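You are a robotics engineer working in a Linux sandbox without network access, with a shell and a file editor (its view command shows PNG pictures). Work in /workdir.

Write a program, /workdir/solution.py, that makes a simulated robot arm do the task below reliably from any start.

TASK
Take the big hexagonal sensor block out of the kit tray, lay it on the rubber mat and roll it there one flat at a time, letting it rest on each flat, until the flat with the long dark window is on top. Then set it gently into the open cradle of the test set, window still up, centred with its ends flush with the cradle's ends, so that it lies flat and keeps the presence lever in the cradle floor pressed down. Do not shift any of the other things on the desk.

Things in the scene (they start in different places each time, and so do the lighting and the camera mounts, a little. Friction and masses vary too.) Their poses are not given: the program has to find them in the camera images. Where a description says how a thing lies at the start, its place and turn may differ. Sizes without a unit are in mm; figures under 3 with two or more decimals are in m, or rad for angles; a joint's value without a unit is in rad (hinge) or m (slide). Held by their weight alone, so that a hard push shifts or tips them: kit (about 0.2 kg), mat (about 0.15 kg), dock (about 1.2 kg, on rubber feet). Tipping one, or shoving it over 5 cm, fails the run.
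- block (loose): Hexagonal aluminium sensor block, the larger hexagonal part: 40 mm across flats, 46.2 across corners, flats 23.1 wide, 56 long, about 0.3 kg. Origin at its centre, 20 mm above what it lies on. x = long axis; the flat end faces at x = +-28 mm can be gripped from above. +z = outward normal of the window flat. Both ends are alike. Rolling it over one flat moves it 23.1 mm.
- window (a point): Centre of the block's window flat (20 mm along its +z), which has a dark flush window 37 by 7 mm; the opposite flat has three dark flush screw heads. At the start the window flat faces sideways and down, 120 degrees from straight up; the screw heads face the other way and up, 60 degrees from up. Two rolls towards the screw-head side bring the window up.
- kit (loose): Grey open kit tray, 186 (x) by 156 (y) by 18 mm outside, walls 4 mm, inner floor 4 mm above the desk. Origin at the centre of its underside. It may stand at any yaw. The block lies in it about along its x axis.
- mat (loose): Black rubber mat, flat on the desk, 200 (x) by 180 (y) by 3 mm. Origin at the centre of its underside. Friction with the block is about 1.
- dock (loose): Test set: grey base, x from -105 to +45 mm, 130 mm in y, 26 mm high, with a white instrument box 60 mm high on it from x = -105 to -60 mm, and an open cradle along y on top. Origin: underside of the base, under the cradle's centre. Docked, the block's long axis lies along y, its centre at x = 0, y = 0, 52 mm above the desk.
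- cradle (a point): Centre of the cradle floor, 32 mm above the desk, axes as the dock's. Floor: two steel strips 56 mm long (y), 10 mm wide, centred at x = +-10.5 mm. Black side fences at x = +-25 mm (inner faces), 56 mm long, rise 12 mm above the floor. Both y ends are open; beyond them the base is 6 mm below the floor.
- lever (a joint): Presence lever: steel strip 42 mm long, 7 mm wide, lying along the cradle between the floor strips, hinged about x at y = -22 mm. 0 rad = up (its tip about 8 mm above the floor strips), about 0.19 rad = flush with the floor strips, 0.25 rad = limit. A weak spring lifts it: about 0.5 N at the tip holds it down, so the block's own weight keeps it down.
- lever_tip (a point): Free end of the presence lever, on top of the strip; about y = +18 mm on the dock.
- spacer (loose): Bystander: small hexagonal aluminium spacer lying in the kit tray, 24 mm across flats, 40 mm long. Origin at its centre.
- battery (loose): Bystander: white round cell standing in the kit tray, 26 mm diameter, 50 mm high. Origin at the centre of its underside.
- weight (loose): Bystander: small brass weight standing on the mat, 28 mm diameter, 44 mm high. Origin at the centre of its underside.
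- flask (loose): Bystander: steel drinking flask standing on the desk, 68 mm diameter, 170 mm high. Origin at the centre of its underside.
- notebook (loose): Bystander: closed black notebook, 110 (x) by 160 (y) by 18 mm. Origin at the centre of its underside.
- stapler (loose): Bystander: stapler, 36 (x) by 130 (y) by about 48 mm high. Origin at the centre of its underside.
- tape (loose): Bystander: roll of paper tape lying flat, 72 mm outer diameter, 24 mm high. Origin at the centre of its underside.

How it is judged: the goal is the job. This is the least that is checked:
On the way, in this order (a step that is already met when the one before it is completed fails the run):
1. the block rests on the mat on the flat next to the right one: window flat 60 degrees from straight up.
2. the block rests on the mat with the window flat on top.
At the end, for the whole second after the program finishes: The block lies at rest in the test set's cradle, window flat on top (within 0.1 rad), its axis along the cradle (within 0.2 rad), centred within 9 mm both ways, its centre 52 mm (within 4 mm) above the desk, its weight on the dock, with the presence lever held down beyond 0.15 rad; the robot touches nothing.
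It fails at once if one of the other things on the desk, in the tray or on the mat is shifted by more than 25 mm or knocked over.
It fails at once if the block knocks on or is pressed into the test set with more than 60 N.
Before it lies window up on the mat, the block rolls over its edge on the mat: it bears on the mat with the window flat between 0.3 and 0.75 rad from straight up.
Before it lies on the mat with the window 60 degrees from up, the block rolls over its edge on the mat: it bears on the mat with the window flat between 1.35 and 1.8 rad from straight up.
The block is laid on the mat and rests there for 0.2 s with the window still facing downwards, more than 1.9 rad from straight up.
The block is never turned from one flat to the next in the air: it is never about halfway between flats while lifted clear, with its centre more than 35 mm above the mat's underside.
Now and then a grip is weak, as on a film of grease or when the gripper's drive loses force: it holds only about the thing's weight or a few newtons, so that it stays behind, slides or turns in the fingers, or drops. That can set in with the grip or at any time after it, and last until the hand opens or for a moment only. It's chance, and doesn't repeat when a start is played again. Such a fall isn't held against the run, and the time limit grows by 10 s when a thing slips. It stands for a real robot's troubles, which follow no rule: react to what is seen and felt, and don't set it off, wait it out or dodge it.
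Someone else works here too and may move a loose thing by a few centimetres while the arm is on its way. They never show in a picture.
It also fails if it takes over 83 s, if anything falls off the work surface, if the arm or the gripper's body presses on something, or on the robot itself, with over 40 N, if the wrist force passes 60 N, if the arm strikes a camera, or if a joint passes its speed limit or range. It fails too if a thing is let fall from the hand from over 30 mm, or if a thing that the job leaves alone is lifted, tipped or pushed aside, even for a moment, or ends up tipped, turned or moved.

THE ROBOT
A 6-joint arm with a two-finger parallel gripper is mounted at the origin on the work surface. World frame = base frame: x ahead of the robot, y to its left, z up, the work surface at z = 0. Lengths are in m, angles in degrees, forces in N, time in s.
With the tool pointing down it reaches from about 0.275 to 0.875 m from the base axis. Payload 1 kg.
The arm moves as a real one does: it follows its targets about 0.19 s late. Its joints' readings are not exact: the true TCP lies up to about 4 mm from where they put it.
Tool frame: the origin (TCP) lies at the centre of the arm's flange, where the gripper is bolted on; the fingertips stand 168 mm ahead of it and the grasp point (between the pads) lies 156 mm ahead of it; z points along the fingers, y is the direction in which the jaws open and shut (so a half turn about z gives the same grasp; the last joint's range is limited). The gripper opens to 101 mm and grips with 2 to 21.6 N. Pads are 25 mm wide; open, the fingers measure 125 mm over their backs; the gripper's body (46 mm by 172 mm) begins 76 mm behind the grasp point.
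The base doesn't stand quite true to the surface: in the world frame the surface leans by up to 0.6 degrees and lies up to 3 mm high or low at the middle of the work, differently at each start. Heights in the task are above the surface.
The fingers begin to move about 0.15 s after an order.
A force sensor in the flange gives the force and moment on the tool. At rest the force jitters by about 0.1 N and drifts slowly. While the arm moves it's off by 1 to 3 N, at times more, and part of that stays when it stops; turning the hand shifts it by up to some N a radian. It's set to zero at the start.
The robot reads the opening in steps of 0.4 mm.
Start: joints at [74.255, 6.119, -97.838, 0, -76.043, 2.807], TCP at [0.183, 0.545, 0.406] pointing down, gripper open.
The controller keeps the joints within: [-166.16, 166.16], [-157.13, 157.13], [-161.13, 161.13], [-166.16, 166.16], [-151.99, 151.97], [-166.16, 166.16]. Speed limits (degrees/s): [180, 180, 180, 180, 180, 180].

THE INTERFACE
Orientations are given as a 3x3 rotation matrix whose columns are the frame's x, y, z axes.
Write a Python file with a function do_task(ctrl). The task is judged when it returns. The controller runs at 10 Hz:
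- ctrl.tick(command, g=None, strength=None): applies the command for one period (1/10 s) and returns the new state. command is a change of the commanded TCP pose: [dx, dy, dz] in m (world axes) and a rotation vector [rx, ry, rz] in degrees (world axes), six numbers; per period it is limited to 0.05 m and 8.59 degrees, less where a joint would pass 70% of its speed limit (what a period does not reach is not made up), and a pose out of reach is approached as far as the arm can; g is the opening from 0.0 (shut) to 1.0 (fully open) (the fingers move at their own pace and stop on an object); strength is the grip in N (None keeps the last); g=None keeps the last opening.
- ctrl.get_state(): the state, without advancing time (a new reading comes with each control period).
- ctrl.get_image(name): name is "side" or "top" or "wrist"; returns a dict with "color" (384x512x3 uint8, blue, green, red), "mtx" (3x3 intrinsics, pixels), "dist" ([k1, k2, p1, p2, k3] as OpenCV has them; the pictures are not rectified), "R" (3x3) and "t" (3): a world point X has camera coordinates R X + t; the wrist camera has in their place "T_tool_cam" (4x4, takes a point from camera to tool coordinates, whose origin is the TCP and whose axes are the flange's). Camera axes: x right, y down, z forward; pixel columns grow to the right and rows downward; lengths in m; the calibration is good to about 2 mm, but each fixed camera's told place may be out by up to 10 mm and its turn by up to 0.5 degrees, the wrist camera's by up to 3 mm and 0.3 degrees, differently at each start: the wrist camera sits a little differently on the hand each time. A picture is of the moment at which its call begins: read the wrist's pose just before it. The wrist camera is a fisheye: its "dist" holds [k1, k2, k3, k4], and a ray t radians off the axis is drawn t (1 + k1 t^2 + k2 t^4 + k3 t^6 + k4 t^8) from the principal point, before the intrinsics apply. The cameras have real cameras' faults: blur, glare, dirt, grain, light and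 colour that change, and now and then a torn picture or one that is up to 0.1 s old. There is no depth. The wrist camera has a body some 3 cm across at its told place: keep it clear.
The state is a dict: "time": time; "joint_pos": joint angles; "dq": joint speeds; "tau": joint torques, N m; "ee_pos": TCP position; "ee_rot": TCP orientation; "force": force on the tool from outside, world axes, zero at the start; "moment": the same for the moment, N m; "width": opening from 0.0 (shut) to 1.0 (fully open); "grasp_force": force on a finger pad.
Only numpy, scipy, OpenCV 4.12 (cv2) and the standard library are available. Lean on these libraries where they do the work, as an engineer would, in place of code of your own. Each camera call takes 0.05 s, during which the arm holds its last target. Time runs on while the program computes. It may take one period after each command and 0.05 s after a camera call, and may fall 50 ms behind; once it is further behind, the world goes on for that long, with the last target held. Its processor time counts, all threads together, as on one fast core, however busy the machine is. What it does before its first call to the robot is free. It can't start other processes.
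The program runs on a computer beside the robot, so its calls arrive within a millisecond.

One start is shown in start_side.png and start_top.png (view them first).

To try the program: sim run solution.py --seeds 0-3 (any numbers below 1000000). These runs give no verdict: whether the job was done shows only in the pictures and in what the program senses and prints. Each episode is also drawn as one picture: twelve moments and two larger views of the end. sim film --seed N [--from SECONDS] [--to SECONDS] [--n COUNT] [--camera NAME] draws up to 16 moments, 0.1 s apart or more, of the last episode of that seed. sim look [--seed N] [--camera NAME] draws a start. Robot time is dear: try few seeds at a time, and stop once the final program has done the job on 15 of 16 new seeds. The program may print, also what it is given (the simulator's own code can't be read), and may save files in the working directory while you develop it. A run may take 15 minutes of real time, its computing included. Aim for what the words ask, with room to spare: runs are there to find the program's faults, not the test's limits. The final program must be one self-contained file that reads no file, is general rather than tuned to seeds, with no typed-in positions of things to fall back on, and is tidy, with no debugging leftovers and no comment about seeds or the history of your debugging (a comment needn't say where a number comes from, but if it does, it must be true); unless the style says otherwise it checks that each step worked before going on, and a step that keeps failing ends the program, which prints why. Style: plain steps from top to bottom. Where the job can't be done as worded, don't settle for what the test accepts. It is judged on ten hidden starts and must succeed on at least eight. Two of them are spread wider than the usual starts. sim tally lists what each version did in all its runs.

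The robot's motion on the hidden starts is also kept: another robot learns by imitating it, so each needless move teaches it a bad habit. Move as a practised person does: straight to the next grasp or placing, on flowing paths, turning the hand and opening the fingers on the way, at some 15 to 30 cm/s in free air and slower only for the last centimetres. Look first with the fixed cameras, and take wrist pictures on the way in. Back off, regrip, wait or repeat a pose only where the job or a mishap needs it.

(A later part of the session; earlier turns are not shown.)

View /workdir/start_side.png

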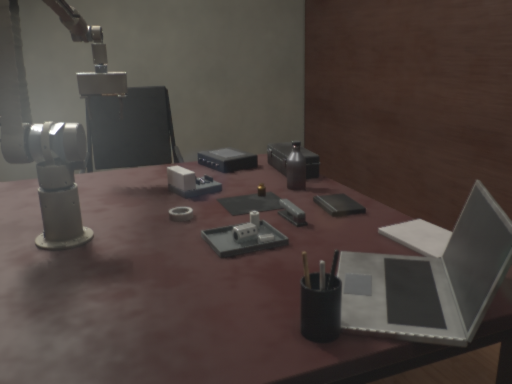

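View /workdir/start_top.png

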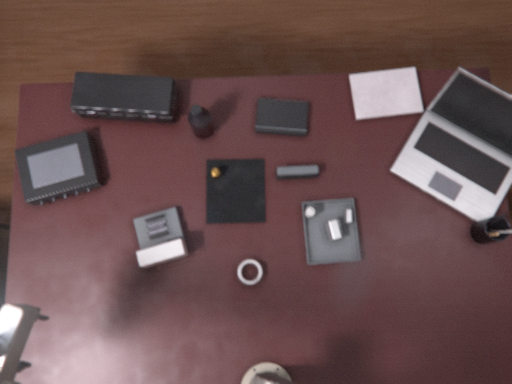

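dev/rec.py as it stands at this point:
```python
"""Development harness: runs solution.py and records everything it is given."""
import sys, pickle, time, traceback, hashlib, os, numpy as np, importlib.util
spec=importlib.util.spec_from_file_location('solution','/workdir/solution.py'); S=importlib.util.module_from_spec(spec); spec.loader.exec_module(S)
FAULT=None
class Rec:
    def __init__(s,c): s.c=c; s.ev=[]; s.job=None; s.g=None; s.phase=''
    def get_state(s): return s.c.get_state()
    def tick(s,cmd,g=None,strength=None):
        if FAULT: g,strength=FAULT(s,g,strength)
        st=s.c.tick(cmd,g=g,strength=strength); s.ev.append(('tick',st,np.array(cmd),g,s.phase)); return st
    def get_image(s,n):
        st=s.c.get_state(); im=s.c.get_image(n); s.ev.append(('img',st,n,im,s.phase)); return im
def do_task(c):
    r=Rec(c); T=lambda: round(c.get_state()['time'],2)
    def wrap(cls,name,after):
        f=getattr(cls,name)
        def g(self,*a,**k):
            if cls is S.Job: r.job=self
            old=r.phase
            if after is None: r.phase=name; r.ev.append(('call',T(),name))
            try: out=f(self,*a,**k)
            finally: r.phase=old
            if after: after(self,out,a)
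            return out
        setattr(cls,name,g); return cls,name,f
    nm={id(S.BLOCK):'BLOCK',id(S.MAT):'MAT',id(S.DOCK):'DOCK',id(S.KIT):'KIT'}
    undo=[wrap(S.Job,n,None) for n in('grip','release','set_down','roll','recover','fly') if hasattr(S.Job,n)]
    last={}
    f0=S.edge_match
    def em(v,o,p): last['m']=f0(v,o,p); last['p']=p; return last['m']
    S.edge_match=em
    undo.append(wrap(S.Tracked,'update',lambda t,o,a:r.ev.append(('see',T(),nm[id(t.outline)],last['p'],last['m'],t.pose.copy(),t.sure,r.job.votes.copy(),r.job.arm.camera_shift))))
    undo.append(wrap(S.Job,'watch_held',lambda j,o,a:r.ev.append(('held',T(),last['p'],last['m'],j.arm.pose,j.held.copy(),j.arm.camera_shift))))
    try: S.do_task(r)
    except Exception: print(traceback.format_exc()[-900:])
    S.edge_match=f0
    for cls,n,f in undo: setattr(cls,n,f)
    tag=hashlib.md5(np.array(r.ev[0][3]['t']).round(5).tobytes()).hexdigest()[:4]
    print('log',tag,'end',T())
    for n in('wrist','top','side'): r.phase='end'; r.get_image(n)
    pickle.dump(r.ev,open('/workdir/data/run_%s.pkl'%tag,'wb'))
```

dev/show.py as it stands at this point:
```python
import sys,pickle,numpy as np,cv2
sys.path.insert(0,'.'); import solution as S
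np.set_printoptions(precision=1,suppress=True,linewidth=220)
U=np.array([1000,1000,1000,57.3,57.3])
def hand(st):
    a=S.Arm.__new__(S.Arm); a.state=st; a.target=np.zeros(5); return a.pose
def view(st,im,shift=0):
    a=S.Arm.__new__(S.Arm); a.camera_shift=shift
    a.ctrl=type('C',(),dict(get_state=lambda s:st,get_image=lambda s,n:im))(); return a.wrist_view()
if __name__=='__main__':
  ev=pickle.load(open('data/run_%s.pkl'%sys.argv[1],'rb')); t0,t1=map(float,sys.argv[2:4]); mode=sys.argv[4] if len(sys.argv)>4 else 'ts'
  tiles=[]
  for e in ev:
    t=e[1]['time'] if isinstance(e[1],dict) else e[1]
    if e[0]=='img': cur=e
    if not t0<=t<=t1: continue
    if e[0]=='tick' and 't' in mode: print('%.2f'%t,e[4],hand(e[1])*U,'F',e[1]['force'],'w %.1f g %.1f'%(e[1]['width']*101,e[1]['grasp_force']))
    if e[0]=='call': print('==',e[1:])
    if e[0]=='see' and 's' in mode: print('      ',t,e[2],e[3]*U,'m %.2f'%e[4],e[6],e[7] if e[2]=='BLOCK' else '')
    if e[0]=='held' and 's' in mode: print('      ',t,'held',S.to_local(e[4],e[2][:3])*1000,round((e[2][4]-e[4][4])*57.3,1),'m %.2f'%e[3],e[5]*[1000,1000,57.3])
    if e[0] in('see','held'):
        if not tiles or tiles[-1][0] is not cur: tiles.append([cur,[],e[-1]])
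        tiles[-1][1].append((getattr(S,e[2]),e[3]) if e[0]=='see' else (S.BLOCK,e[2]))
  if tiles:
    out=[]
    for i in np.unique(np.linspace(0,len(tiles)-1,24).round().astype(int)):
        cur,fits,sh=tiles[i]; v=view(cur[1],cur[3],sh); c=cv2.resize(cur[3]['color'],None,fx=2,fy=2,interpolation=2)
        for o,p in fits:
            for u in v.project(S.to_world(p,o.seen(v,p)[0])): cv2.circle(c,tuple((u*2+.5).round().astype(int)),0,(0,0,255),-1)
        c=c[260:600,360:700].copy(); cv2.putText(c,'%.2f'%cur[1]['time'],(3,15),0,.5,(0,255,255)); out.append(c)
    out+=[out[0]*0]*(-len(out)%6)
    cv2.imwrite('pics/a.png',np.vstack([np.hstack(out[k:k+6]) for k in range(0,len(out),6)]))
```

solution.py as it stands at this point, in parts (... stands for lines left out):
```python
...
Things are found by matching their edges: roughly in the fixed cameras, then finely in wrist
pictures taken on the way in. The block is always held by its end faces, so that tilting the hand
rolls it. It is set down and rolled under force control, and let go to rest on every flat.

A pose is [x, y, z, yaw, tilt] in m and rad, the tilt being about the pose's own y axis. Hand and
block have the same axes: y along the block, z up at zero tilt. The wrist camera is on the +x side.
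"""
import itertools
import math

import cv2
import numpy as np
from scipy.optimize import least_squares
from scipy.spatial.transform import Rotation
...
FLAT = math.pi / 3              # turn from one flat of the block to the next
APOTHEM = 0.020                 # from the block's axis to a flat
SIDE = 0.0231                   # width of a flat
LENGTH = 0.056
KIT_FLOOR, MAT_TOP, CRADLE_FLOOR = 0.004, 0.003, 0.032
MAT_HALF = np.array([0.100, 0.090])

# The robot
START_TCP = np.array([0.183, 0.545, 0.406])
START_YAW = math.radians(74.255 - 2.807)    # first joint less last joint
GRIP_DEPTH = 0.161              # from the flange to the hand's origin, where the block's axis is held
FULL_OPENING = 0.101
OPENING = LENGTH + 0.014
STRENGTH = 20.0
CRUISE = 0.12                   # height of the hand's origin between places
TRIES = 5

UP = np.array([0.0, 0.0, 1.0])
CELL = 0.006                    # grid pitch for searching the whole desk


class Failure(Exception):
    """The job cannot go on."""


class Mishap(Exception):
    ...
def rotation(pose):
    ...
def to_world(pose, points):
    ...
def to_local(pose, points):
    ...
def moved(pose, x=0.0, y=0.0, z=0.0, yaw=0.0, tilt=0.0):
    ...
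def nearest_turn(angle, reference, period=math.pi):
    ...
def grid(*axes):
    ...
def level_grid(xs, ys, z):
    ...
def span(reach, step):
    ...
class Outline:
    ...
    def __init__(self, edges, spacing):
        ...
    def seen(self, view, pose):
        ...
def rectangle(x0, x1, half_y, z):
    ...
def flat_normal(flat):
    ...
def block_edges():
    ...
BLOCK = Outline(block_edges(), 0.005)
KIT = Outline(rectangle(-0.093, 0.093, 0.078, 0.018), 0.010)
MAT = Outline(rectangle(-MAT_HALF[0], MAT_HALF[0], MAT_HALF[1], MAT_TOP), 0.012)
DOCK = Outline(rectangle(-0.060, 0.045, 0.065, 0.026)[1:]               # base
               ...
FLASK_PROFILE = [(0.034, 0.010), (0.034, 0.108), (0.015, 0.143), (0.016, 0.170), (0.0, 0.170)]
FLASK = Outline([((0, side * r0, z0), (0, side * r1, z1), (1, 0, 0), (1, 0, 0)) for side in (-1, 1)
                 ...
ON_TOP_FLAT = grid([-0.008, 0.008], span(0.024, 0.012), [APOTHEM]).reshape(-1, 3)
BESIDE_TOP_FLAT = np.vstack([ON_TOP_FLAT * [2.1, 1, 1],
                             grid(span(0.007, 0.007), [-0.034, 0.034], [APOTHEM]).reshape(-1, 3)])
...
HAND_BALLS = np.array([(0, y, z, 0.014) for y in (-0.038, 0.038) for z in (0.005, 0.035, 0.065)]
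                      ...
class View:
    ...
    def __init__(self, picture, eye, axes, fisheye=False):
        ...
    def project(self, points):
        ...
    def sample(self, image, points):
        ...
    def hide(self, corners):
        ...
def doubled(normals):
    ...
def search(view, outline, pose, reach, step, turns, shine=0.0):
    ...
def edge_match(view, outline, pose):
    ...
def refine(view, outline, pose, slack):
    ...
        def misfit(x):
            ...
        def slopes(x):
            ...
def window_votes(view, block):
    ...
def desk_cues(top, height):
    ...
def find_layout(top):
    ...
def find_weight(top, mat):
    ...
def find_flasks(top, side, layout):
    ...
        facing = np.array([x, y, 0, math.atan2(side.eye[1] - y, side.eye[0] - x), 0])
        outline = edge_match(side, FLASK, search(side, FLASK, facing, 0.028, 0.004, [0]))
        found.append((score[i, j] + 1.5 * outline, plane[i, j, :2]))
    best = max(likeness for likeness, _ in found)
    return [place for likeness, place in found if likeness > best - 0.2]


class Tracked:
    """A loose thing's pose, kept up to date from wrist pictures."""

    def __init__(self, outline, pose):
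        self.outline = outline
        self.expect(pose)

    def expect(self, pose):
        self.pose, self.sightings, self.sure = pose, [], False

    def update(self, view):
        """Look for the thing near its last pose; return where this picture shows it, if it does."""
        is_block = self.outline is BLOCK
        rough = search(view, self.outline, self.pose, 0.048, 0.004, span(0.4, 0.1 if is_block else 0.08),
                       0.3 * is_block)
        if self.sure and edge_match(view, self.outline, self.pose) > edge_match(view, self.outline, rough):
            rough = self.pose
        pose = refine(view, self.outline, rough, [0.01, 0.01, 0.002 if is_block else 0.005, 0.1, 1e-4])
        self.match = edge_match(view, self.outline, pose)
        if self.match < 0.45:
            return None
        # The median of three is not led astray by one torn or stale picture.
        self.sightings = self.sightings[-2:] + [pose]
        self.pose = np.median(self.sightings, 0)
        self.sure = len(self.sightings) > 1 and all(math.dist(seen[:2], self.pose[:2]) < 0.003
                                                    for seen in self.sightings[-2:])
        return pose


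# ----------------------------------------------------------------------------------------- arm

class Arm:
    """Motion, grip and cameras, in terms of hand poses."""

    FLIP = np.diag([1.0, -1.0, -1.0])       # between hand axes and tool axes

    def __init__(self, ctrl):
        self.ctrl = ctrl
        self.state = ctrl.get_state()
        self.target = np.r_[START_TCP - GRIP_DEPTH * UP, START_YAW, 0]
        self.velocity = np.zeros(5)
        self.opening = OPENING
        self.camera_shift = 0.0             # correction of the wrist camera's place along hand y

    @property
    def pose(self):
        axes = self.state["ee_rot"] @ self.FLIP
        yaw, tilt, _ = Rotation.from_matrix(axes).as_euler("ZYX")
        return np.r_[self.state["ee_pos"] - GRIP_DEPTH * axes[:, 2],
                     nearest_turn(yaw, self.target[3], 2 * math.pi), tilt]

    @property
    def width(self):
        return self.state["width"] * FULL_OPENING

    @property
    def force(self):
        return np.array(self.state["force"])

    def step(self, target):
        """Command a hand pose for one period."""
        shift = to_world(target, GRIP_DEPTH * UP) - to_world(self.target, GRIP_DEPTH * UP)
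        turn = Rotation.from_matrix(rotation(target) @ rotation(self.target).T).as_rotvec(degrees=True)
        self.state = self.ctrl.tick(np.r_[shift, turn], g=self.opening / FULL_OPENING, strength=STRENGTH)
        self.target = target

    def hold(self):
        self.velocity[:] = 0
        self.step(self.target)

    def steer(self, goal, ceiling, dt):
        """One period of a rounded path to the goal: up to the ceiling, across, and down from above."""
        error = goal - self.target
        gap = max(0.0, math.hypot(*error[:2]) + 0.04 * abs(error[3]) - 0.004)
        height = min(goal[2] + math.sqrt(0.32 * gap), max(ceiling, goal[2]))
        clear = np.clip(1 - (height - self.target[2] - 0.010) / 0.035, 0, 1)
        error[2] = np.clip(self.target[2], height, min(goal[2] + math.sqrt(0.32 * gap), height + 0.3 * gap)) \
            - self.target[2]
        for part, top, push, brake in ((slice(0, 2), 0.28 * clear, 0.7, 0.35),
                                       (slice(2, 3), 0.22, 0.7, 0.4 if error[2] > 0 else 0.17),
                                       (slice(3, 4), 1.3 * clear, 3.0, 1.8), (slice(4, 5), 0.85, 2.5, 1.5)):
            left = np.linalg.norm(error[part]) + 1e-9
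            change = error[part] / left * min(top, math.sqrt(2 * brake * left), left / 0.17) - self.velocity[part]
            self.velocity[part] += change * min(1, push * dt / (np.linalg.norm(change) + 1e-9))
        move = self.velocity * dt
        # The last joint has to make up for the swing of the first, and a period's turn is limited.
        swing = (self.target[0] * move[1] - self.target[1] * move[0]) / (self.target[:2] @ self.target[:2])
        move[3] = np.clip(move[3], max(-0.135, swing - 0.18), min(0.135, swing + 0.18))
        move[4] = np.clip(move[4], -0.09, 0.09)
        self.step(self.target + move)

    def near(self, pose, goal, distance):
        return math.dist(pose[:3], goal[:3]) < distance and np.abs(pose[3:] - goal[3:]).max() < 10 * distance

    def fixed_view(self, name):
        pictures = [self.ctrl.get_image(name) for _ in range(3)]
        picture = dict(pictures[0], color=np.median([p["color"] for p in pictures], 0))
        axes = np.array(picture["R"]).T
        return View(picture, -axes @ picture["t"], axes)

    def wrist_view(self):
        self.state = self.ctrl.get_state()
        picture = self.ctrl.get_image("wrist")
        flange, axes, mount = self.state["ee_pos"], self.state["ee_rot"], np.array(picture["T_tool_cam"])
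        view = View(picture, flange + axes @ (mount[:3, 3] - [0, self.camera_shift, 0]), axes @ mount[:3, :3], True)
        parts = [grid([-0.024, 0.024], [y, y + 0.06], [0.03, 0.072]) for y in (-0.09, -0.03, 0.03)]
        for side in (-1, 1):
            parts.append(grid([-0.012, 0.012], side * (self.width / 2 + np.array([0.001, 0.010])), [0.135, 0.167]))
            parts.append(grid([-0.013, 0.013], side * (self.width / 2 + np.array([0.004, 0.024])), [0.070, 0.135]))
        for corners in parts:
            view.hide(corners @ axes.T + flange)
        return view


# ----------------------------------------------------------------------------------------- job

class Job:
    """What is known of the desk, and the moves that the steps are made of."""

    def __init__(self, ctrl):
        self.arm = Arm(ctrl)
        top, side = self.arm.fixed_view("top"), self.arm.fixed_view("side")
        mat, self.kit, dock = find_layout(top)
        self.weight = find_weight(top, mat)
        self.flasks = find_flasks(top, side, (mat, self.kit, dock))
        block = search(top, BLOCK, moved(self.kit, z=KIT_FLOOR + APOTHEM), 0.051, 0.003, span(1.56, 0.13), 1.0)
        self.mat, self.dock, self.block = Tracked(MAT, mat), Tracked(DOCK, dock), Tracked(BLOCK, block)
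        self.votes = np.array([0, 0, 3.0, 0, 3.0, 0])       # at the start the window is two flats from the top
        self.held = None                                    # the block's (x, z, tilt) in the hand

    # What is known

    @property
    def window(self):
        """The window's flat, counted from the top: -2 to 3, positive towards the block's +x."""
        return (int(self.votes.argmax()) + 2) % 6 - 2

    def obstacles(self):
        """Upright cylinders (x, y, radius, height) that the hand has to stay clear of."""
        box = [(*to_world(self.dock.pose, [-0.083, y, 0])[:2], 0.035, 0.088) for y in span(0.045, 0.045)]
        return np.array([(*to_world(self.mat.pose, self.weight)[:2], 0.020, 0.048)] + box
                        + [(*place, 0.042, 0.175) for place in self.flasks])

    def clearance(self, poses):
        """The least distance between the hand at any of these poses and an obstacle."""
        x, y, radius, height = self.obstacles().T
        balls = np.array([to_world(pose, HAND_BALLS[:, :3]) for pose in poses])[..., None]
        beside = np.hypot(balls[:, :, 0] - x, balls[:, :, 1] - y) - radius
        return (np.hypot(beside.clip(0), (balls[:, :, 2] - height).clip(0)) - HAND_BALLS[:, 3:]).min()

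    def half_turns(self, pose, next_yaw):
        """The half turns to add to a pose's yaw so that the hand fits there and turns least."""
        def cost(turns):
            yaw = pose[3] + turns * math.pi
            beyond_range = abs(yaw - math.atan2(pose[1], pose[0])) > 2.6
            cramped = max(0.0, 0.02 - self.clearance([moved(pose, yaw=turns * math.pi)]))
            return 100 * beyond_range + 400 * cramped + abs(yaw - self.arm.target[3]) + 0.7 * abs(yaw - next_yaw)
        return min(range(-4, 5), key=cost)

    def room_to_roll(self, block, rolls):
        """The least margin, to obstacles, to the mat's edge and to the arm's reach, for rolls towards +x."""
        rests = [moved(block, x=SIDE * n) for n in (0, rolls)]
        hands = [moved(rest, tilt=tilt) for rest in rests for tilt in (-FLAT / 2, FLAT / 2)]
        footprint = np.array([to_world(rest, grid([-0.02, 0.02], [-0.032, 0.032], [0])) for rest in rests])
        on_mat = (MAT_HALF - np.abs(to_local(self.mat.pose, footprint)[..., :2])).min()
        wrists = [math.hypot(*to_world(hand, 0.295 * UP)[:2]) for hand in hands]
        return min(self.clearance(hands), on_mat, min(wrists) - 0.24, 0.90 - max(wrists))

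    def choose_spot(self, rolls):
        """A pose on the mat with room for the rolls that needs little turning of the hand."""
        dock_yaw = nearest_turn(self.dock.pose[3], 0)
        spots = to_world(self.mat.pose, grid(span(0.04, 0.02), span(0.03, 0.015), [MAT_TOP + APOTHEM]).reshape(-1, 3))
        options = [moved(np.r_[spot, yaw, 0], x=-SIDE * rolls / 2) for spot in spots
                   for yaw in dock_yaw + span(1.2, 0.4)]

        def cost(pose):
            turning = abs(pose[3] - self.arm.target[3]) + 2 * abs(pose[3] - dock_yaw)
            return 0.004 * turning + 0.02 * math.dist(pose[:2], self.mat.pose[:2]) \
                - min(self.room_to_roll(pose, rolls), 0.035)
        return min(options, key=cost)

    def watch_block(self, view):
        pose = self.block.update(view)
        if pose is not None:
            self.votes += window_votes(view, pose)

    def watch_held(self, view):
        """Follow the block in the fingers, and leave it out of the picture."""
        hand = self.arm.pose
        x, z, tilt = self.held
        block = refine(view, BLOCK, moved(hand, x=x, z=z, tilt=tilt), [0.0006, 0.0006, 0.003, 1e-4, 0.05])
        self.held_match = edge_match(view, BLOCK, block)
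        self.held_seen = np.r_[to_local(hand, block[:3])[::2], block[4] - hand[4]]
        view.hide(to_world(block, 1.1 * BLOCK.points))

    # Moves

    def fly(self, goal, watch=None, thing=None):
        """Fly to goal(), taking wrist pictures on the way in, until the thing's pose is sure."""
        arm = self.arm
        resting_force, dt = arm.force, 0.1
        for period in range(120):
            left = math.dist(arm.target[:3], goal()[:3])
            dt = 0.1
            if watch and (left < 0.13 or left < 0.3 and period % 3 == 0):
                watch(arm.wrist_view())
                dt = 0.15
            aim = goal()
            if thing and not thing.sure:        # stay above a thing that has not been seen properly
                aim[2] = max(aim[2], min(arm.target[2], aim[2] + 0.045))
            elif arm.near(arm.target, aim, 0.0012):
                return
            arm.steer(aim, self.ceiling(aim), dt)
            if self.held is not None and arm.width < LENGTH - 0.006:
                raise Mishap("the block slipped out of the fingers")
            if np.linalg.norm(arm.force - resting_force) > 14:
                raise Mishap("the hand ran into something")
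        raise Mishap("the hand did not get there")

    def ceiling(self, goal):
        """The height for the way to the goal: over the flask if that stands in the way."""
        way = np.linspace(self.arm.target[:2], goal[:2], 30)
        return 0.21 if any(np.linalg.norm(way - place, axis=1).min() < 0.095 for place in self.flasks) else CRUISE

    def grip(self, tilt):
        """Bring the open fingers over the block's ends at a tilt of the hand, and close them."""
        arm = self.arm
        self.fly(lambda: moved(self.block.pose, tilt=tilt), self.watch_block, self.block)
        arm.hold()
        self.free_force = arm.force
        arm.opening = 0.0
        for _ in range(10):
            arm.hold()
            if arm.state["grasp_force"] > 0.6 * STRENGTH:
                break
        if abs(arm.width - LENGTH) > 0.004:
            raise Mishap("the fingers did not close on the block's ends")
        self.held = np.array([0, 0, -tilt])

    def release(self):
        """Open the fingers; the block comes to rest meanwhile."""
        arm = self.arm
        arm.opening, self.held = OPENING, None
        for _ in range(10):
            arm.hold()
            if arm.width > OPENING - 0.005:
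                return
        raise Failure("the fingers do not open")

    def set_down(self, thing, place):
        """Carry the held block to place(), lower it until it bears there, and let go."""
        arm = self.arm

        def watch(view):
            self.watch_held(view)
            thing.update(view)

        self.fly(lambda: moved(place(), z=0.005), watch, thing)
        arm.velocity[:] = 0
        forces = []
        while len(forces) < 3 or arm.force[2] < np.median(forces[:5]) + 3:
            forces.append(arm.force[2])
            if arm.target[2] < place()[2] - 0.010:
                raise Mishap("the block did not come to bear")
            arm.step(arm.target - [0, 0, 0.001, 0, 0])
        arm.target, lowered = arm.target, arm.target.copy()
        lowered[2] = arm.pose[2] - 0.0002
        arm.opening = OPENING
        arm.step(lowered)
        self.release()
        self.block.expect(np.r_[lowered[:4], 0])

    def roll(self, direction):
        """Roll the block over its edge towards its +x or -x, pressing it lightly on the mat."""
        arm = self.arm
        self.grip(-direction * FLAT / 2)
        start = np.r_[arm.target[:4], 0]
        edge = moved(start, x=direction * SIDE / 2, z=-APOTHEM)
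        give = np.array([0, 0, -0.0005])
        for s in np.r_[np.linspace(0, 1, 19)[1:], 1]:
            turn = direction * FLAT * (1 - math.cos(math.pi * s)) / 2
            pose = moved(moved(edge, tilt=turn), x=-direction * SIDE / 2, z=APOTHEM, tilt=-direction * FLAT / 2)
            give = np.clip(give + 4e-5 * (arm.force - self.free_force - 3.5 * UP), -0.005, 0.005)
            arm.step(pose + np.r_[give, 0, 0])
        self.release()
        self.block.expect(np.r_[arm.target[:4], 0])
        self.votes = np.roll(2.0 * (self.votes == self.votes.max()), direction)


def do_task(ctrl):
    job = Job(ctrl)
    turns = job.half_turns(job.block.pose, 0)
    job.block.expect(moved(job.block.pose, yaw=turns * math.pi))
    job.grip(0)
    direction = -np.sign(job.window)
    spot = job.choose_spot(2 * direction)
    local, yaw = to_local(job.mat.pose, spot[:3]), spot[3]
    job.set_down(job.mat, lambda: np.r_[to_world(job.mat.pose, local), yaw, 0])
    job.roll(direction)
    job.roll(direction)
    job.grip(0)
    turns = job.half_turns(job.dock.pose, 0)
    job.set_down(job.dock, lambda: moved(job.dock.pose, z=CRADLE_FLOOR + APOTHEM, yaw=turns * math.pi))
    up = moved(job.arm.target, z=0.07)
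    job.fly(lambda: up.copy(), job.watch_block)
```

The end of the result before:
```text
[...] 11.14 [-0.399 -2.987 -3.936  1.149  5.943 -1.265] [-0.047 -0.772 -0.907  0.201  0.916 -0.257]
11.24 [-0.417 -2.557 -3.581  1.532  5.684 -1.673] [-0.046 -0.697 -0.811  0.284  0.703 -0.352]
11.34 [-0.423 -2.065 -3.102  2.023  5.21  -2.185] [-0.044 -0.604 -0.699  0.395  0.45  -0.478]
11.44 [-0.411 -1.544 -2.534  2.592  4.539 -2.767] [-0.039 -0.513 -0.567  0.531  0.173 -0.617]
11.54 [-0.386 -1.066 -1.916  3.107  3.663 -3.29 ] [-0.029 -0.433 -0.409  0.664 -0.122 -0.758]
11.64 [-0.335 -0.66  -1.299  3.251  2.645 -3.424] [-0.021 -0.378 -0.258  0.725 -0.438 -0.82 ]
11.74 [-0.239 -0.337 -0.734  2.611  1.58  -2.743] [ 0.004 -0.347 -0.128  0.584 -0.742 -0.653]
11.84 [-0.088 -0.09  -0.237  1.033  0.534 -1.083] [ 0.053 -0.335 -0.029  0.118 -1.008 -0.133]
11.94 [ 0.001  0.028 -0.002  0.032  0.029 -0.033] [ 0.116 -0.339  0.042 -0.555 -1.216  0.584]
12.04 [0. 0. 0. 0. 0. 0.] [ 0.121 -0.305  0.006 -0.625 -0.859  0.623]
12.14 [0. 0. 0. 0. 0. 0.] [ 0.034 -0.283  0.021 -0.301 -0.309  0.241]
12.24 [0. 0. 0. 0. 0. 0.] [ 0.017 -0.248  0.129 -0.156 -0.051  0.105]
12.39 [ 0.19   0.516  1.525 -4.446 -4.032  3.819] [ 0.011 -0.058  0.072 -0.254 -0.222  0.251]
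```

```bash
cd /workdir; python3 - <<'E'
s=open('solution.py').read()
a=s.index('class Tracked:'); b=s.index('# ----------------------------------------------------------------------------------------- arm')
s=s[:a]+'''class Tracked:
    """A loose thing's pose, kept up to date from wrist pictures."""

    def __init__(self, outline, pose, height_slack, shine=0.0):
        self.outline, self.height_slack, self.shine = outline, height_slack, shine
        self.expect(pose)

    def expect(self, pose):
        self.pose, self.sightings = pose, [pose, pose]
        self.count, self.missed, self.sure = 0, False, False

    def update(self, view, hand, earlier_hand):
        """Look for the thing near its last pose; return where this picture shows it, if it does."""
        if view.sample(view.free, to_world(self.pose, self.outline.points)[None]).mean() < 0.55:
            return None
        reach, step = (0.090, 0.006) if self.missed else (0.048, 0.004)
        rough = search(view, self.outline, self.pose, reach, step, span(0.4, 0.1), self.shine)
        if edge_match(view, self.outline, self.pose) > edge_match(view, self.outline, rough):
            rough = self.pose
        pose = refine(view, self.outline, rough, [0.01, 0.01, self.height_slack, 0.1, 1e-4])
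        self.missed = edge_match(view, self.outline, pose) < MATCH
        if self.missed:
            self.sure = False
            return None
        # A stale picture shows the thing carried along with the hand: take out what that can explain.
        carried = np.r_[pose[:3] - to_world(earlier_hand, to_local(hand, pose[:3])), hand[3] - earlier_hand[3], 0]
        weighted = carried * [1, 1, 1, 0.002, 0]
        staleness = np.clip((pose - self.pose) @ weighted / (carried @ weighted + 1e-6), 0, 1)
        self.sightings = self.sightings[-2:] + [pose - staleness * carried]
        self.pose = np.median(self.sightings, 0)
        self.count += 1
        self.sure = self.count > 1 and math.dist(self.sightings[-1][:2], self.pose[:2]) < 0.003 \\
            and math.dist(self.sightings[-2][:2], self.pose[:2]) < 0.004
        return pose


'''+s[b:]
s=s.replace("CELL = 0.006 ","MATCH = 0.5                     # least edge match for a thing to count as seen\nCELL = 0.006 ")
s=s.replace("import itertools","import collections\nimport itertools")
a=s.index('class Arm:'); b=s.index('    def fixed_view')
s=s[:a]+'''class Arm:
    """Motion, grip and cameras, in terms of hand poses."""

    def __init__(self, ctrl):
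        self.ctrl = ctrl
        self.states = collections.deque([ctrl.get_state()] * 6, maxlen=6)
        self.target = np.r_[START_TCP - GRIP_DEPTH * UP, START_YAW, 0]
        self.velocity = np.zeros(5)
        self.opening = OPENING
        self.camera_shift = 0.0             # correction of the wrist camera's place along the hand's y

    def pose(self, periods_ago=0):
        state = self.states[-1 - periods_ago]
        axes = state["ee_rot"] * np.array([1, -1, -1])
        yaw, tilt, _ = Rotation.from_matrix(axes).as_euler("ZYX")
        return np.r_[state["ee_pos"] - GRIP_DEPTH * axes[:, 2], nearest_turn(yaw, self.target[3], 2 * math.pi), tilt]

    def width(self):
        return self.states[-1]["width"] * FULL_OPENING

    def force(self, periods=1):
        return np.median([state["force"] for state in list(self.states)[-periods:]], 0)

    def step(self, target):
        """Command a hand pose for one period."""
        shift = to_world(target, GRIP_DEPTH * UP) - to_world(self.target, GRIP_DEPTH * UP)
        turn = Rotation.from_matrix(rotation(target) @ rotation(self.target).T).as_rotvec(degrees=True)
        self.states.append(self.ctrl.tick(np.r_[shift, turn], g=self.opening / FULL_OPENING, strength=STRENGTH))
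        self.target = target

    def hold(self):
        self.velocity[:] = 0
        self.step(self.target)

    def steer(self, goal, ceiling, dt):
        """One period of a rounded path to the goal: up to the ceiling, across, and down from above."""
        error, z = goal - self.target, self.target[2]
        gap = max(0.0, math.hypot(*error[:2]) + 0.04 * abs(error[3]) - 0.004)
        funnel = goal[2] + math.sqrt(0.32 * gap) + 0.012 * min(abs(error[4]), 0.3)
        lowest = min(funnel, max(ceiling if gap > 0.025 else goal[2] + 0.045, goal[2]))
        error[2] = np.clip(z, lowest, min(funnel, max(ceiling, goal[2]) + 0.3 * gap + 0.004)) - z
        clear = np.clip(1 - (lowest - z - 0.010) / 0.035, 0, 1)
        for part, top, push, brake in ((slice(0, 2), 0.28 * clear, 0.7, 0.35),
                                       (slice(2, 3), 0.22, 0.6, 0.4 if error[2] > 0 else 0.17),
                                       (slice(3, 4), 1.3 * clear, 3.0, 1.8),
                                       (slice(4, 5), 0.8, 2.5, 1.5)):
            left = np.linalg.norm(error[part]) + 1e-9
            change = error[part] / left * min(top, math.sqrt(2 * brake * left), left / 0.17) - self.velocity[part]
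            self.velocity[part] += change * min(1, push * dt / (np.linalg.norm(change) + 1e-9))
        move = self.velocity * dt
        # The last joint has to make up for the swing of the first, and a period's turn is limited.
        swing = (self.target[0] * move[1] - self.target[1] * move[0]) / (self.target[:2] @ self.target[:2])
        move[3] = np.clip(move[3], max(-0.135, swing - 0.18), min(0.135, swing + 0.18))
        move[4] = np.clip(move[4], -0.085, 0.085)
        move[3] *= min(1, 0.145 / (math.hypot(*move[3:]) + 1e-9))
        self.step(self.target + move)

    def at(self, goal):
        return math.dist(self.target[:3], goal[:3]) < 0.0015 and np.abs(self.target[3:] - goal[3:]).max() < 0.02

'''+s[b:]
s=s.replace('''        self.state = self.ctrl.get_state()
        picture = self.ctrl.get_image("wrist")
        flange, axes, mount = self.state["ee_pos"], self.state["ee_rot"], np.array(picture["T_tool_cam"])
''','''        state, picture = self.ctrl.get_state(), self.ctrl.get_image("wrist")
        flange, axes, mount = state["ee_pos"], state["ee_rot"], np.array(picture["T_tool_cam"])
''').replace("(self.width / 2 +","(self.width() / 2 +")
a=s.index('class Job:')
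s=s[:a]+'''class Job:
    """What is known of the desk, the moves, and the steps made of them."""

    def __init__(self, ctrl):
        self.arm = Arm(ctrl)
        top, side = self.arm.fixed_view("top"), self.arm.fixed_view("side")
        mat, kit, dock = layout = find_layout(top)
        self.weight, self.flasks = find_weight(top, mat), find_flasks(top, side, layout)
        self.mat, self.dock = Tracked(MAT, mat, 0.005), Tracked(DOCK, dock, 0.005)
        block = search(top, BLOCK, moved(kit, z=KIT_FLOOR + APOTHEM), 0.051, 0.003, span(1.56, 0.13), shine=1.0)
        self.block = Tracked(BLOCK, self.for_hand(block), 0.002, shine=0.3)
        self.votes = np.array([0, 0, 4.0, 0, 4.0, 0])   # at the start the window is two flats from the top
        self.held = None                                # the block's x, z and tilt in the hand
        self.turned_in_hand = False

    # ---- What is known

    def window(self):
        """The window's flat, counted from the top: -2 to 3, positive towards the block's +x."""
        return (int(self.votes.argmax()) + 2) % 6 - 2

    def mat_margin(self, block):
        corners = to_world(block, grid([-0.02, 0.02], [-0.032, 0.032], [0]))
        return (MAT_HALF - np.abs(to_local(self.mat.pose, corners)[..., :2])).min()

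    def clearance(self, hands):
        """The least distance from the hand, at any of these poses, to the weight, the test set or the flask."""
        cylinders = [(*to_world(self.mat.pose, self.weight)[:2], 0.020, 0.048)]
        cylinders += [(*to_world(self.dock.pose, [-0.083, y, 0])[:2], 0.035, 0.088) for y in span(0.045, 0.045)]
        cylinders += [(*place, 0.042, 0.175) for place in self.flasks]
        x, y, radius, height = np.array(cylinders).T
        balls = np.array([to_world(hand, HAND_BALLS[:, :3]) for hand in hands])[..., None]
        beside = np.hypot(balls[:, :, 0] - x, balls[:, :, 1] - y) - radius
        return (np.hypot(beside.clip(0), (balls[:, :, 2] - height).clip(0)) - HAND_BALLS[:, 3:]).min()

    def for_hand(self, pose):
        """The pose, give or take half turns, at which the hand fits and has least turning to do."""
        def cost(option):
            beyond_range = abs(option[3] - math.atan2(option[1], option[0])) > 2.6
            cramped = max(0.0, 0.015 - self.clearance([option]))
            turning = abs(option[3] - self.arm.target[3]) + abs(option[3] - nearest_turn(self.dock.pose[3], 0))
            return 100 * beyond_range + 400 * cramped + turning
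        return min((moved(pose, yaw=turns * math.pi) for turns in range(-4, 5)), key=cost)

    def room_to_roll(self, block, rolls):
        """The least margin to obstacles, the mat's edge and the arm's reach over so many rolls towards +x."""
        rests = [block, moved(block, x=SIDE * rolls)]
        hands = [moved(rest, tilt=tilt) for rest in rests for tilt in (-FLAT / 2, FLAT / 2)]
        wrists = [math.hypot(*to_world(hand, 0.295 * UP)[:2]) for hand in hands]
        return min(self.clearance(hands), *map(self.mat_margin, rests), min(wrists) - 0.23, 0.90 - max(wrists))

    def choose_spot(self, rolls):
        """A pose on the mat that has room for the rolls and needs little turning of the hand."""
        dock_yaw = nearest_turn(self.dock.pose[3], 0)
        spots = to_world(self.mat.pose, grid(span(0.03, 0.03), span(0.03, 0.015), [MAT_TOP + APOTHEM]).reshape(-1, 3))
        options = [moved(np.r_[spot, yaw, 0], x=-SIDE * rolls / 2) for spot in spots
                   for yaw in dock_yaw + span(1.2, 0.4)]

        def cost(pose):
            turning = abs(pose[3] - self.arm.target[3]) + 2 * abs(pose[3] - dock_yaw)
            off_centre = math.dist(pose[:2], self.mat.pose[:2])
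            return 0.004 * turning + 0.05 * off_centre - min(self.room_to_roll(pose, rolls), 0.035)
        return min(options, key=cost)

    def expect_block(self, pose):
        """Expect the block at about this place, lying on whatever is there."""
        x, y, _ = to_local(self.dock.pose, pose[:3])
        if -0.06 < x < 0.045 and abs(y) < 0.065:
            level, slack = self.dock.pose[2] + CRADLE_FLOOR, 0.0005
        else:
            level, slack = self.mat.pose[2] + MAT_TOP, 1e-5 if self.mat_margin(pose) > 0 else 0.002
        self.block.height_slack = slack
        self.block.expect(np.r_[pose[:2], level + APOTHEM, pose[3], 0])

    # ---- Looking

    def watch(self, thing, view):
        return thing.update(view, self.arm.pose(), self.arm.pose(1))

    def watch_block(self, view):
        pose = self.watch(self.block, view)
        if pose is not None:
            self.votes = 0.9 * self.votes + window_votes(view, pose)

    def watch_held(self, view):
        """Notice if the block has moved in the fingers, and leave it out of the picture."""
        hand = self.arm.pose()
        block = moved(hand, x=self.held[0], z=self.held[1], tilt=self.held[2])
        slack = [0.0006, 0.0006, 0.003, 1e-4, 0.05]
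        fits = [refine(view, BLOCK, block, slack)]
        if edge_match(view, BLOCK, fits[0]) < 0.65:
            slipped = [moved(hand, z=z, tilt=tilt) for z in np.arange(0, -0.022, -0.003) for tilt in span(0.45, 0.15)]
            fits.append(refine(view, BLOCK, max(slipped, key=lambda pose: edge_match(view, BLOCK, pose)), slack))
        fit = max(fits, key=lambda pose: edge_match(view, BLOCK, pose))
        seen = np.r_[to_local(hand, fit[:3])[::2], fit[4] - hand[4]]
        if edge_match(view, BLOCK, fit) > 0.65 and np.any(np.abs(seen - self.held) > [0.003, 0.005, 0.15]):
            self.held, block = seen, fit
        view.hide(to_world(block, 1.1 * BLOCK.points))

    def inspect(self):
        """Tell whether the block is seen at rest near where it is expected."""
        for _ in range(5):
            self.watch_block(self.arm.wrist_view())
            if self.block.sure:
                return True
            self.arm.hold()
        return False

    def find_block(self, place):
        """Find the block again around a place: from where the hand is, else from higher up."""
        for height, reach in ((0.0, 0.09), (0.13, 0.15), (0.22, 0.27)):
            self.rise_to(height)
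            for _ in range(3):
                self.arm.hold()
            view = self.arm.wrist_view()
            levels = [self.mat.pose[2] + MAT_TOP]
            if math.dist(place[:2], self.dock.pose[:2]) < reach + 0.05:
                levels.append(self.dock.pose[2] + CRADLE_FLOOR)
            found = [search(view, BLOCK, np.r_[place[:2], level + APOTHEM, 0, 0], reach, 0.002 + reach / 50,
                            span(1.56, 0.13), shine=0.3) for level in levels]
            found = [refine(view, BLOCK, pose, [0.01, 0.01, 0.002, 0.1, 1e-4]) for pose in found]
            best = max(found, key=lambda pose: edge_match(view, BLOCK, pose))
            if edge_match(view, BLOCK, best) > 0.6:
                before, best = self.block.pose, self.for_hand(best)
                undisturbed = math.dist(best[:2], before[:2]) < 0.006 and abs(best[3] - before[3]) < 0.15
                self.votes *= 0.5 * undisturbed
                self.expect_block(best)
                if self.inspect():
                    return
        raise Failure("the block is not to be found lying on a flat")

    # ---- Moves

    def fly(self, goal, watch=None, thing=None):
        """Fly to goal(), taking wrist pictures on the way in; arrive only when the thing's pose is sure."""
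        arm = self.arm
        usual_force, waited = arm.force(3), 0
        for period in range(100):
            left = math.dist(arm.target[:3], goal()[:3])
            looking = watch and (left < 0.13 or left < 0.28 and period % 3 == 0)
            if looking:
                watch(arm.wrist_view())
            aim = goal().copy()
            if thing and not thing.sure:
                waited += left < 0.08
                if waited > 16:
                    raise Mishap("the wrist camera does not find what the hand is heading for")
                aim[2] = aim[2] + 0.07 if waited > 7 else np.clip(arm.target[2], aim[2], aim[2] + 0.045)
            elif arm.at(aim):
                return
            way = np.linspace(arm.target[:2], aim[:2], 30)
            over_flask = any(np.linalg.norm(way - place, axis=1).min() < 0.095 for place in self.flasks)
            arm.steer(aim, 0.21 if over_flask else CRUISE, 0.15 if looking else 0.1)
            self.check_held()
            if np.linalg.norm(arm.force() - usual_force) > 14:
                arm.velocity[:] = 0
                arm.step(np.r_[arm.pose(1)[:3] + 0.003 * UP, arm.target[3:]])
                raise Mishap("the hand ran into something")
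        raise Mishap("the hand did not get there")

    def rise_to(self, height, watch=None):
        """Come to a stop, no lower than this height."""
        goal = self.arm.target + 0.15 * self.arm.velocity
        goal[2] = max(goal[2], self.arm.target[2], height)
        self.fly(lambda: goal, watch)

    def check_held(self):
        if self.held is not None and self.arm.width() < LENGTH - 0.005:
            self.held = None
            raise Mishap("the block slipped out of the fingers")

    def reach(self, tilt):
        """Bring the open fingers to the block's ends, with the hand tilted about the block's axis."""
        self.fly(lambda: moved(self.block.pose, tilt=tilt), self.watch_block, self.block)

    def grip(self):
        """Close the fingers on the block; return the force on the hand just before they touch."""
        arm = self.arm
        arm.hold()
        arm.opening = 0.0
        for _ in range(2):
            arm.hold()
        free_force = arm.force(3)
        for _ in range(4):
            arm.hold()
            if abs(arm.width() - LENGTH) < 0.003 and arm.states[-1]["grasp_force"] > 0.5 * STRENGTH:
                hand = arm.pose()
                self.held = np.r_[to_local(hand, self.block.pose[:3])[::2], -hand[4]]
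                return free_force
        raise Mishap("the fingers did not get a firm hold on the block's ends")

    def open_fingers(self):
        self.arm.opening, self.held = OPENING, None
        for _ in range(12):
            if self.arm.width() > OPENING - 0.005:
                return
            self.arm.hold()
        raise Failure("the fingers do not open")

    def let_go(self):
        """Take the pressure off the block and open the fingers; return where it was left."""
        arm = self.arm
        hand = arm.pose()
        left_at = moved(hand, x=self.held[0], z=self.held[1])
        arm.opening = OPENING
        arm.step(np.r_[arm.target[:2], hand[2], arm.target[3:]])
        self.open_fingers()
        self.expect_block(left_at)
        return left_at

    def set_down(self, thing, place):
        """Carry the held block to place() on a thing, and lower it until it bears there."""
        arm = self.arm

        def watch(view):
            self.watch_held(view)
            if arm.pose()[2] + self.held[1] > place()[2] + 0.025:      # lower down, the block hides the place
                self.watch(thing, view)
            if thing is self.dock and abs(self.held[2]) > 0.2:
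                self.turned_in_hand = True
                raise Mishap("the block turned in the fingers")

        def hand_over(height):
            return moved(place(), x=-self.held[0], z=height - self.held[1])

        thing.expect(thing.pose)
        self.fly(lambda: hand_over(0.005), watch, thing)
        arm.velocity[:] = 0
        carrying = arm.force(6)[2]
        while arm.force()[2] < carrying + 2.8:
            if arm.target[2] < hand_over(-0.012)[2]:
                break       # no force builds up where the fingers slide on the block
            arm.step(arm.target - [0, 0, 0.0014, 0, 0])
            self.check_held()

    def roll(self, direction):
        """Roll the gripped block over its edge, towards its +x or -x, pressing it lightly on the mat."""
        arm = self.arm
        free_force = self.grip()
        hand_tilt = arm.target[4]
        edge = moved(np.r_[arm.target[:4], 0], x=direction * SIDE / 2, z=-APOTHEM)
        give, progress = np.array([0, 0, -0.001]), 0.0
        while progress < 1.08:
            force = arm.force() - free_force
            give = np.clip(give + 1e-4 * (force - PRESS * UP), -0.008, 0.008)
            progress += np.clip((force[2] + 2.5) / 3.5, 0.4, 1) / 24        # slower while it bears too little
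            turn = direction * FLAT * (1 - math.cos(math.pi * min(progress, 1))) / 2
            hand = moved(moved(edge, tilt=turn), x=-direction * SIDE / 2, z=APOTHEM, tilt=hand_tilt)
            arm.step(hand + np.r_[give, 0, 0])
            self.check_held()

    # ---- Steps

    def lay_on_mat(self):
        """Take the block from wherever it is and lay it on the mat."""
        if self.held is None:
            self.reach(0)
            self.grip()
        spot = self.choose_spot(-self.window())
        on_mat, turn = to_local(self.mat.pose, spot[:3]), spot[3] - self.mat.pose[3]
        self.set_down(self.mat, lambda: moved(self.mat.pose, *on_mat, yaw=turn))
        if abs(self.held[2]) > 0.3:
            self.votes[:] = 0
        left_at, self.turned_in_hand = self.let_go(), False
        if not self.inspect() or self.mat_margin(self.block.pose) < 0:
            raise Mishap("the block is not seen lying on the mat")
        # The fingers left the block centred, so what the camera sees of an offset is its own error.
        offset = to_local(left_at, self.block.pose[:3])[1]
        if abs(self.arm.camera_shift - offset) < 0.005:
            self.arm.camera_shift -= offset
            self.expect_block(moved(self.block.pose, y=-offset))

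    def roll_to(self, flats):
        """Roll the block, a flat at a time, until it rests with the window so many flats from the top."""
        for _ in range(6):
            window = self.window()
            direction = (1 if window < 0 else -1) * (1 if abs(window) > flats else -1)
            rolls = direction * abs(abs(window) - flats)
            if self.held is not None or self.room_to_roll(self.block.pose, rolls) < 0.002:
                self.lay_on_mat()
                continue
            if rolls == 0:
                return
            self.reach(-direction * FLAT / 2)
            if self.window() != window:
                continue
            start = self.block.pose
            self.roll(direction)
            self.let_go()
            if not self.inspect():
                raise Mishap("the block is not seen after the roll")
            rolled = round(to_local(start, self.block.pose[:3])[0] / SIDE)
            self.votes = 4.0 * np.roll(np.eye(6)[window], rolled) + window_votes(self.arm.wrist_view(), self.block.pose)
            if rolled != direction:
                raise Mishap("the block did not roll with the hand")
        raise Mishap("the window does not come to the right place")

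    def put_in_cradle(self):
        """Take the block, window up, to the cradle, and check how it lies there."""
        if self.turned_in_hand:
            self.lay_on_mat()
        if self.held is None:
            if self.window() != 0:
                self.roll_to(0)
            self.reach(0)
            if self.window() != 0:
                raise Mishap("the window is not on top")
            self.grip()
        turn = self.for_hand(moved(self.dock.pose, z=CRADLE_FLOOR + APOTHEM))[3] - self.dock.pose[3]

        def seat():
            return moved(self.dock.pose, z=CRADLE_FLOOR + APOTHEM, yaw=turn)

        def watch(view):
            self.watch_block(view)
            self.watch(self.dock, view)

        self.set_down(self.dock, seat)
        self.let_go()
        self.rise_to(seat()[2] + 0.06, watch)
        seen = self.block.sure or self.inspect()
        x, y, z = to_local(seat(), self.block.pose[:3])
        if not seen or abs(x) > 0.004 or abs(y) > 0.004 or abs(self.block.pose[3] - seat()[3]) > 0.08 \\
                or self.window() != 0:
            raise Mishap("the block does not lie squarely in the cradle")

    def attempt(self, name, step, *arguments):
        """Do a step; after a mishap, find the block again and start the step anew."""
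        for tries_left in reversed(range(TRIES)):
            try:
                return step(*arguments)
            except Mishap as mishap:
                if not tries_left:
                    raise Failure(f"could not {name}: {mishap}") from mishap
                print(f"While trying to {name}: {mishap}.")
            self.recover()

    def recover(self):
        if self.held is None:
            place = self.arm.pose()
            self.rise_to(0.0)
            self.open_fingers()
            self.find_block(place)


def do_task(ctrl):
    try:
        job = Job(ctrl)
        job.attempt("lay the block on the mat", job.lay_on_mat)
        job.attempt("have it rest with the window down", job.roll_to, 2)    # needs a roll only after a fall
        job.attempt("roll the window to the upper side", job.roll_to, 1)
        job.attempt("roll the window to the top", job.roll_to, 0)
        job.attempt("set the block into the cradle", job.put_in_cradle)
        print("The block lies in the cradle, window up.")
    except (Failure, Mishap) as reason:
        print(f"Stopped: {reason}.")
'''
s=s.replace("STRENGTH = 20.0\n","STRENGTH = 20.0                 # grip, N\nPRESS = 4.5                     # push on the mat while rolling, N, on top of the block's weight\n")
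open('solution.py','w').write(s)
s=open('dev/rec.py').read()
s=s.replace("j.arm.pose,","j.arm.pose(),").replace("'recover','fly'","'recover','reach','find_block'")
s=s.replace("undo.append(wrap(S.Tracked,'update',lambda t,o,a:r.ev.append(('see',T(),nm[id(t.outline)],last['p'],last['m'],t.pose.copy(),t.sure,r.job.votes.copy(),r.job.arm.camera_shift))))",
"undo.append(wrap(S.Tracked,'update',lambda t,o,a:'m' in last and r.ev.append(('see',T(),nm[id(t.outline)],last['p'],last.pop('m'),t.pose.copy(),t.sure,r.job.votes.copy(),r.job.arm.camera_shift))))").replace("last['p'],last['m'],j.arm","last['p'],last.pop('m'),j.arm").replace("'release'","'let_go'")
open('dev/rec.py','w').write(s)
s=open('dev/show.py').read()
s=s.replace("a.state=st; a.target=np.zeros(5); return a.pose","a.states=[st]; a.target=np.zeros(5); return a.pose()").replace("a.camera_shift=shift","a.camera_shift=shift; a.states=[st]")
open('dev/show.py','w').write(s)
E
cat > dev/summ.py <<'E'
import sys,pickle,numpy as np,cv2
sys.path[:0]=['.','dev']; import solution as S; from show import *
ends=[]
for tag in sys.argv[1:]:
    ev=pickle.load(open('data/run_%s.pkl'%tag,'rb')); print('#',tag,' '.join('%s@%.1f'%(e[2],e[1]) for e in ev if e[0]=='call' and e[2] in('grip','recover','let_go')))
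    ticks=[e for e in ev if e[0]=='tick']; i=0
    while i<len(ticks):
        if ticks[i][4]=='roll':
            j=i
            while j<len(ticks) and ticks[j][4]=='roll': j+=1
            f0=np.median([t[1]['force'] for t in ticks[i-4:i-1]],0); F=np.array([t[1]['force']-f0 for t in ticks[i:j]])
            h=hand(ticks[i][1]); print('  roll r%.2f t%+.0f N:'%(np.hypot(*h[:2]),h[4]*57),' '.join('%.0f'%(f+3) for f in F[:,2]),'| shear %.1f'%np.hypot(F[:,0],F[:,1]).max(),'J5 %.0f J3 %.0f'%(max(t[1]['joint_pos'][4] for t in ticks[i:j]),min(t[1]['joint_pos'][2] for t in ticks[i:j]))); i=j
        i+=1
    see=[e for e in ev if e[0]=='see']
    for n in('BLOCK','MAT','DOCK'):
        m=[e[4] for e in see if e[2]==n]
        if m: print('  %s n%d med %.2f low %d'%(n,len(m),np.median(m),sum(x<S.MATCH for x in m)),end='')
    m=[e[3] for e in ev if e[0]=='held']; print('  held min %.2f'%min(m or [0]),'shift %.1f'%(see[-1][-1]*1000))
    st,im=ev[-3][1],ev[-3][3]; v=view(st,im,see[-1][-1])
    try:
        d=[e for e in see if e[2]=='DOCK'][-1][5]; b=[e for e in see if e[2]=='BLOCK'][-1][5]
        d=S.refine(v,S.DOCK,d,[.01,.01,.005,.1,1e-4]); b=S.refine(v,S.BLOCK,np.r_[b[:2],d[2]+.052,b[3:]],[.01,.01,1e-5,.1,1e-4])
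        print('  end offset',S.to_local(d,b[:3])*1000,round((S.nearest_turn(b[3],d[3])-d[3])*57.3,1))
    except IndexError: pass
    c=cv2.resize(im['color'][130:280,190:340],None,fx=2.5,fy=2.5,interpolation=2); cv2.putText(c,tag,(3,15),0,.6,(0,255,255)); ends.append(c)
ends+=[ends[0]*0]*(-len(ends)%4); cv2.imwrite('pics/ends.png',np.vstack([np.hstack(ends[k:k+4]) for k in range(0,len(ends),4)]))
E
cat > dev/go.sh <<'E'
sim run ${2:-dev/rec.py} --seeds $1 | grep -v 'drawn\|printed:' | sed 's/(forces smoothed.*limit)//' | tee /tmp/out.txt
python3 dev/summ.py $(grep -o 'log [0-9a-f]*' /tmp/out.txt | cut -c5-)
E
time bash dev/go.sh 0-3
```

```text
seed 0: ran (28.12 s, 0.53 s of it while the program computed)
  peaks : {'wrist_N': 9.19, 'joint_speed': 0.37}
    The block lies in the cradle, window up.
    log aec8 end 26.68
seed 1: stopped at 40.58 s: the program stopped with an error, or used up its computing time (40.58 s, 0.68 s of it while the program computed)
  peaks : {'wrist_N': 8.96, 'joint_speed': 0.5}
    Traceback (most recent call last):
      File "/workdir/dev/rec.py", line 41, in do_task
        pickle.dump(r.ev,open('/workdir/data/run_%s.pkl'%tag,'wb'))
        ~~~~~~~~~~~^^^^^^^^^^^^^^^^^^^^^^^^^^^^^^^^^^^^^^^^^^^^^^^^
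    OSError: [Errno 27] File too large
    While trying to lay the block on the mat: the wrist camera does not find what the hand is heading for.
    The block lies in the cradle, window up.
    log 7917 end 40.43
seed 2: ran (25.72 s, 0.57 s of it while the program computed)
  peaks : {'wrist_N': 17.46, 'joint_speed': 0.46}; upsets: ['dock was moved 19 mm at 21.4 s']
    The block lies in the cradle, window up.
    log 4b3a end 24.27
seed 3: ran (29.82 s, 0.57 s of it while the program computed)
  peaks : {'wrist_N': 9.44, 'joint_speed': 0.46}; upsets: ['dock was moved 25 mm at 1.7 s']
    The block lies in the cradle, window up.
    log 9d8f end 28.38
4 run
# aec8 grip@4.0 let_go@8.2 grip@9.8 let_go@12.9 grip@15.4 let_go@18.7 grip@20.4 let_go@25.9
  roll r0.58 t+29 N: 2 3 5 7 8 9 9 8 7 7 7 7 6 7 7 7 6 6 6 5 6 7 7 7 7 8 10 | shear 2.2 J5 -23 J3 -127
  roll r0.57 t+29 N: 2 2 2 3 5 6 7 7 7 8 7 8 8 7 6 6 6 6 6 7 7 7 7 7 8 8 9 10 14 | shear 5.3 J5 -24 J3 -129
  BLOCK n50 med 0.76 low 0  MAT n10 med 0.84 low 0  DOCK n7 med 0.70 low 0  held min 0.71 shift 1.7
  end offset [-0.3 -0.6 52. ] -0.4
Traceback (most recent call last):
  File "/workdir/dev/summ.py", line 5, in <module>
    ev=pickle.load(open('data/run_%s.pkl'%tag,'rb')); print('#',tag,' '.join('%s@%.1f'%(e[2],e[1]) for e in ev if e[0]=='call' and e[2] in('grip','recover','let_go')))
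_pickle.UnpicklingError: pickle data was truncated

real	1m28.601s
user	0m1.045s
sys	0m0.104s
```

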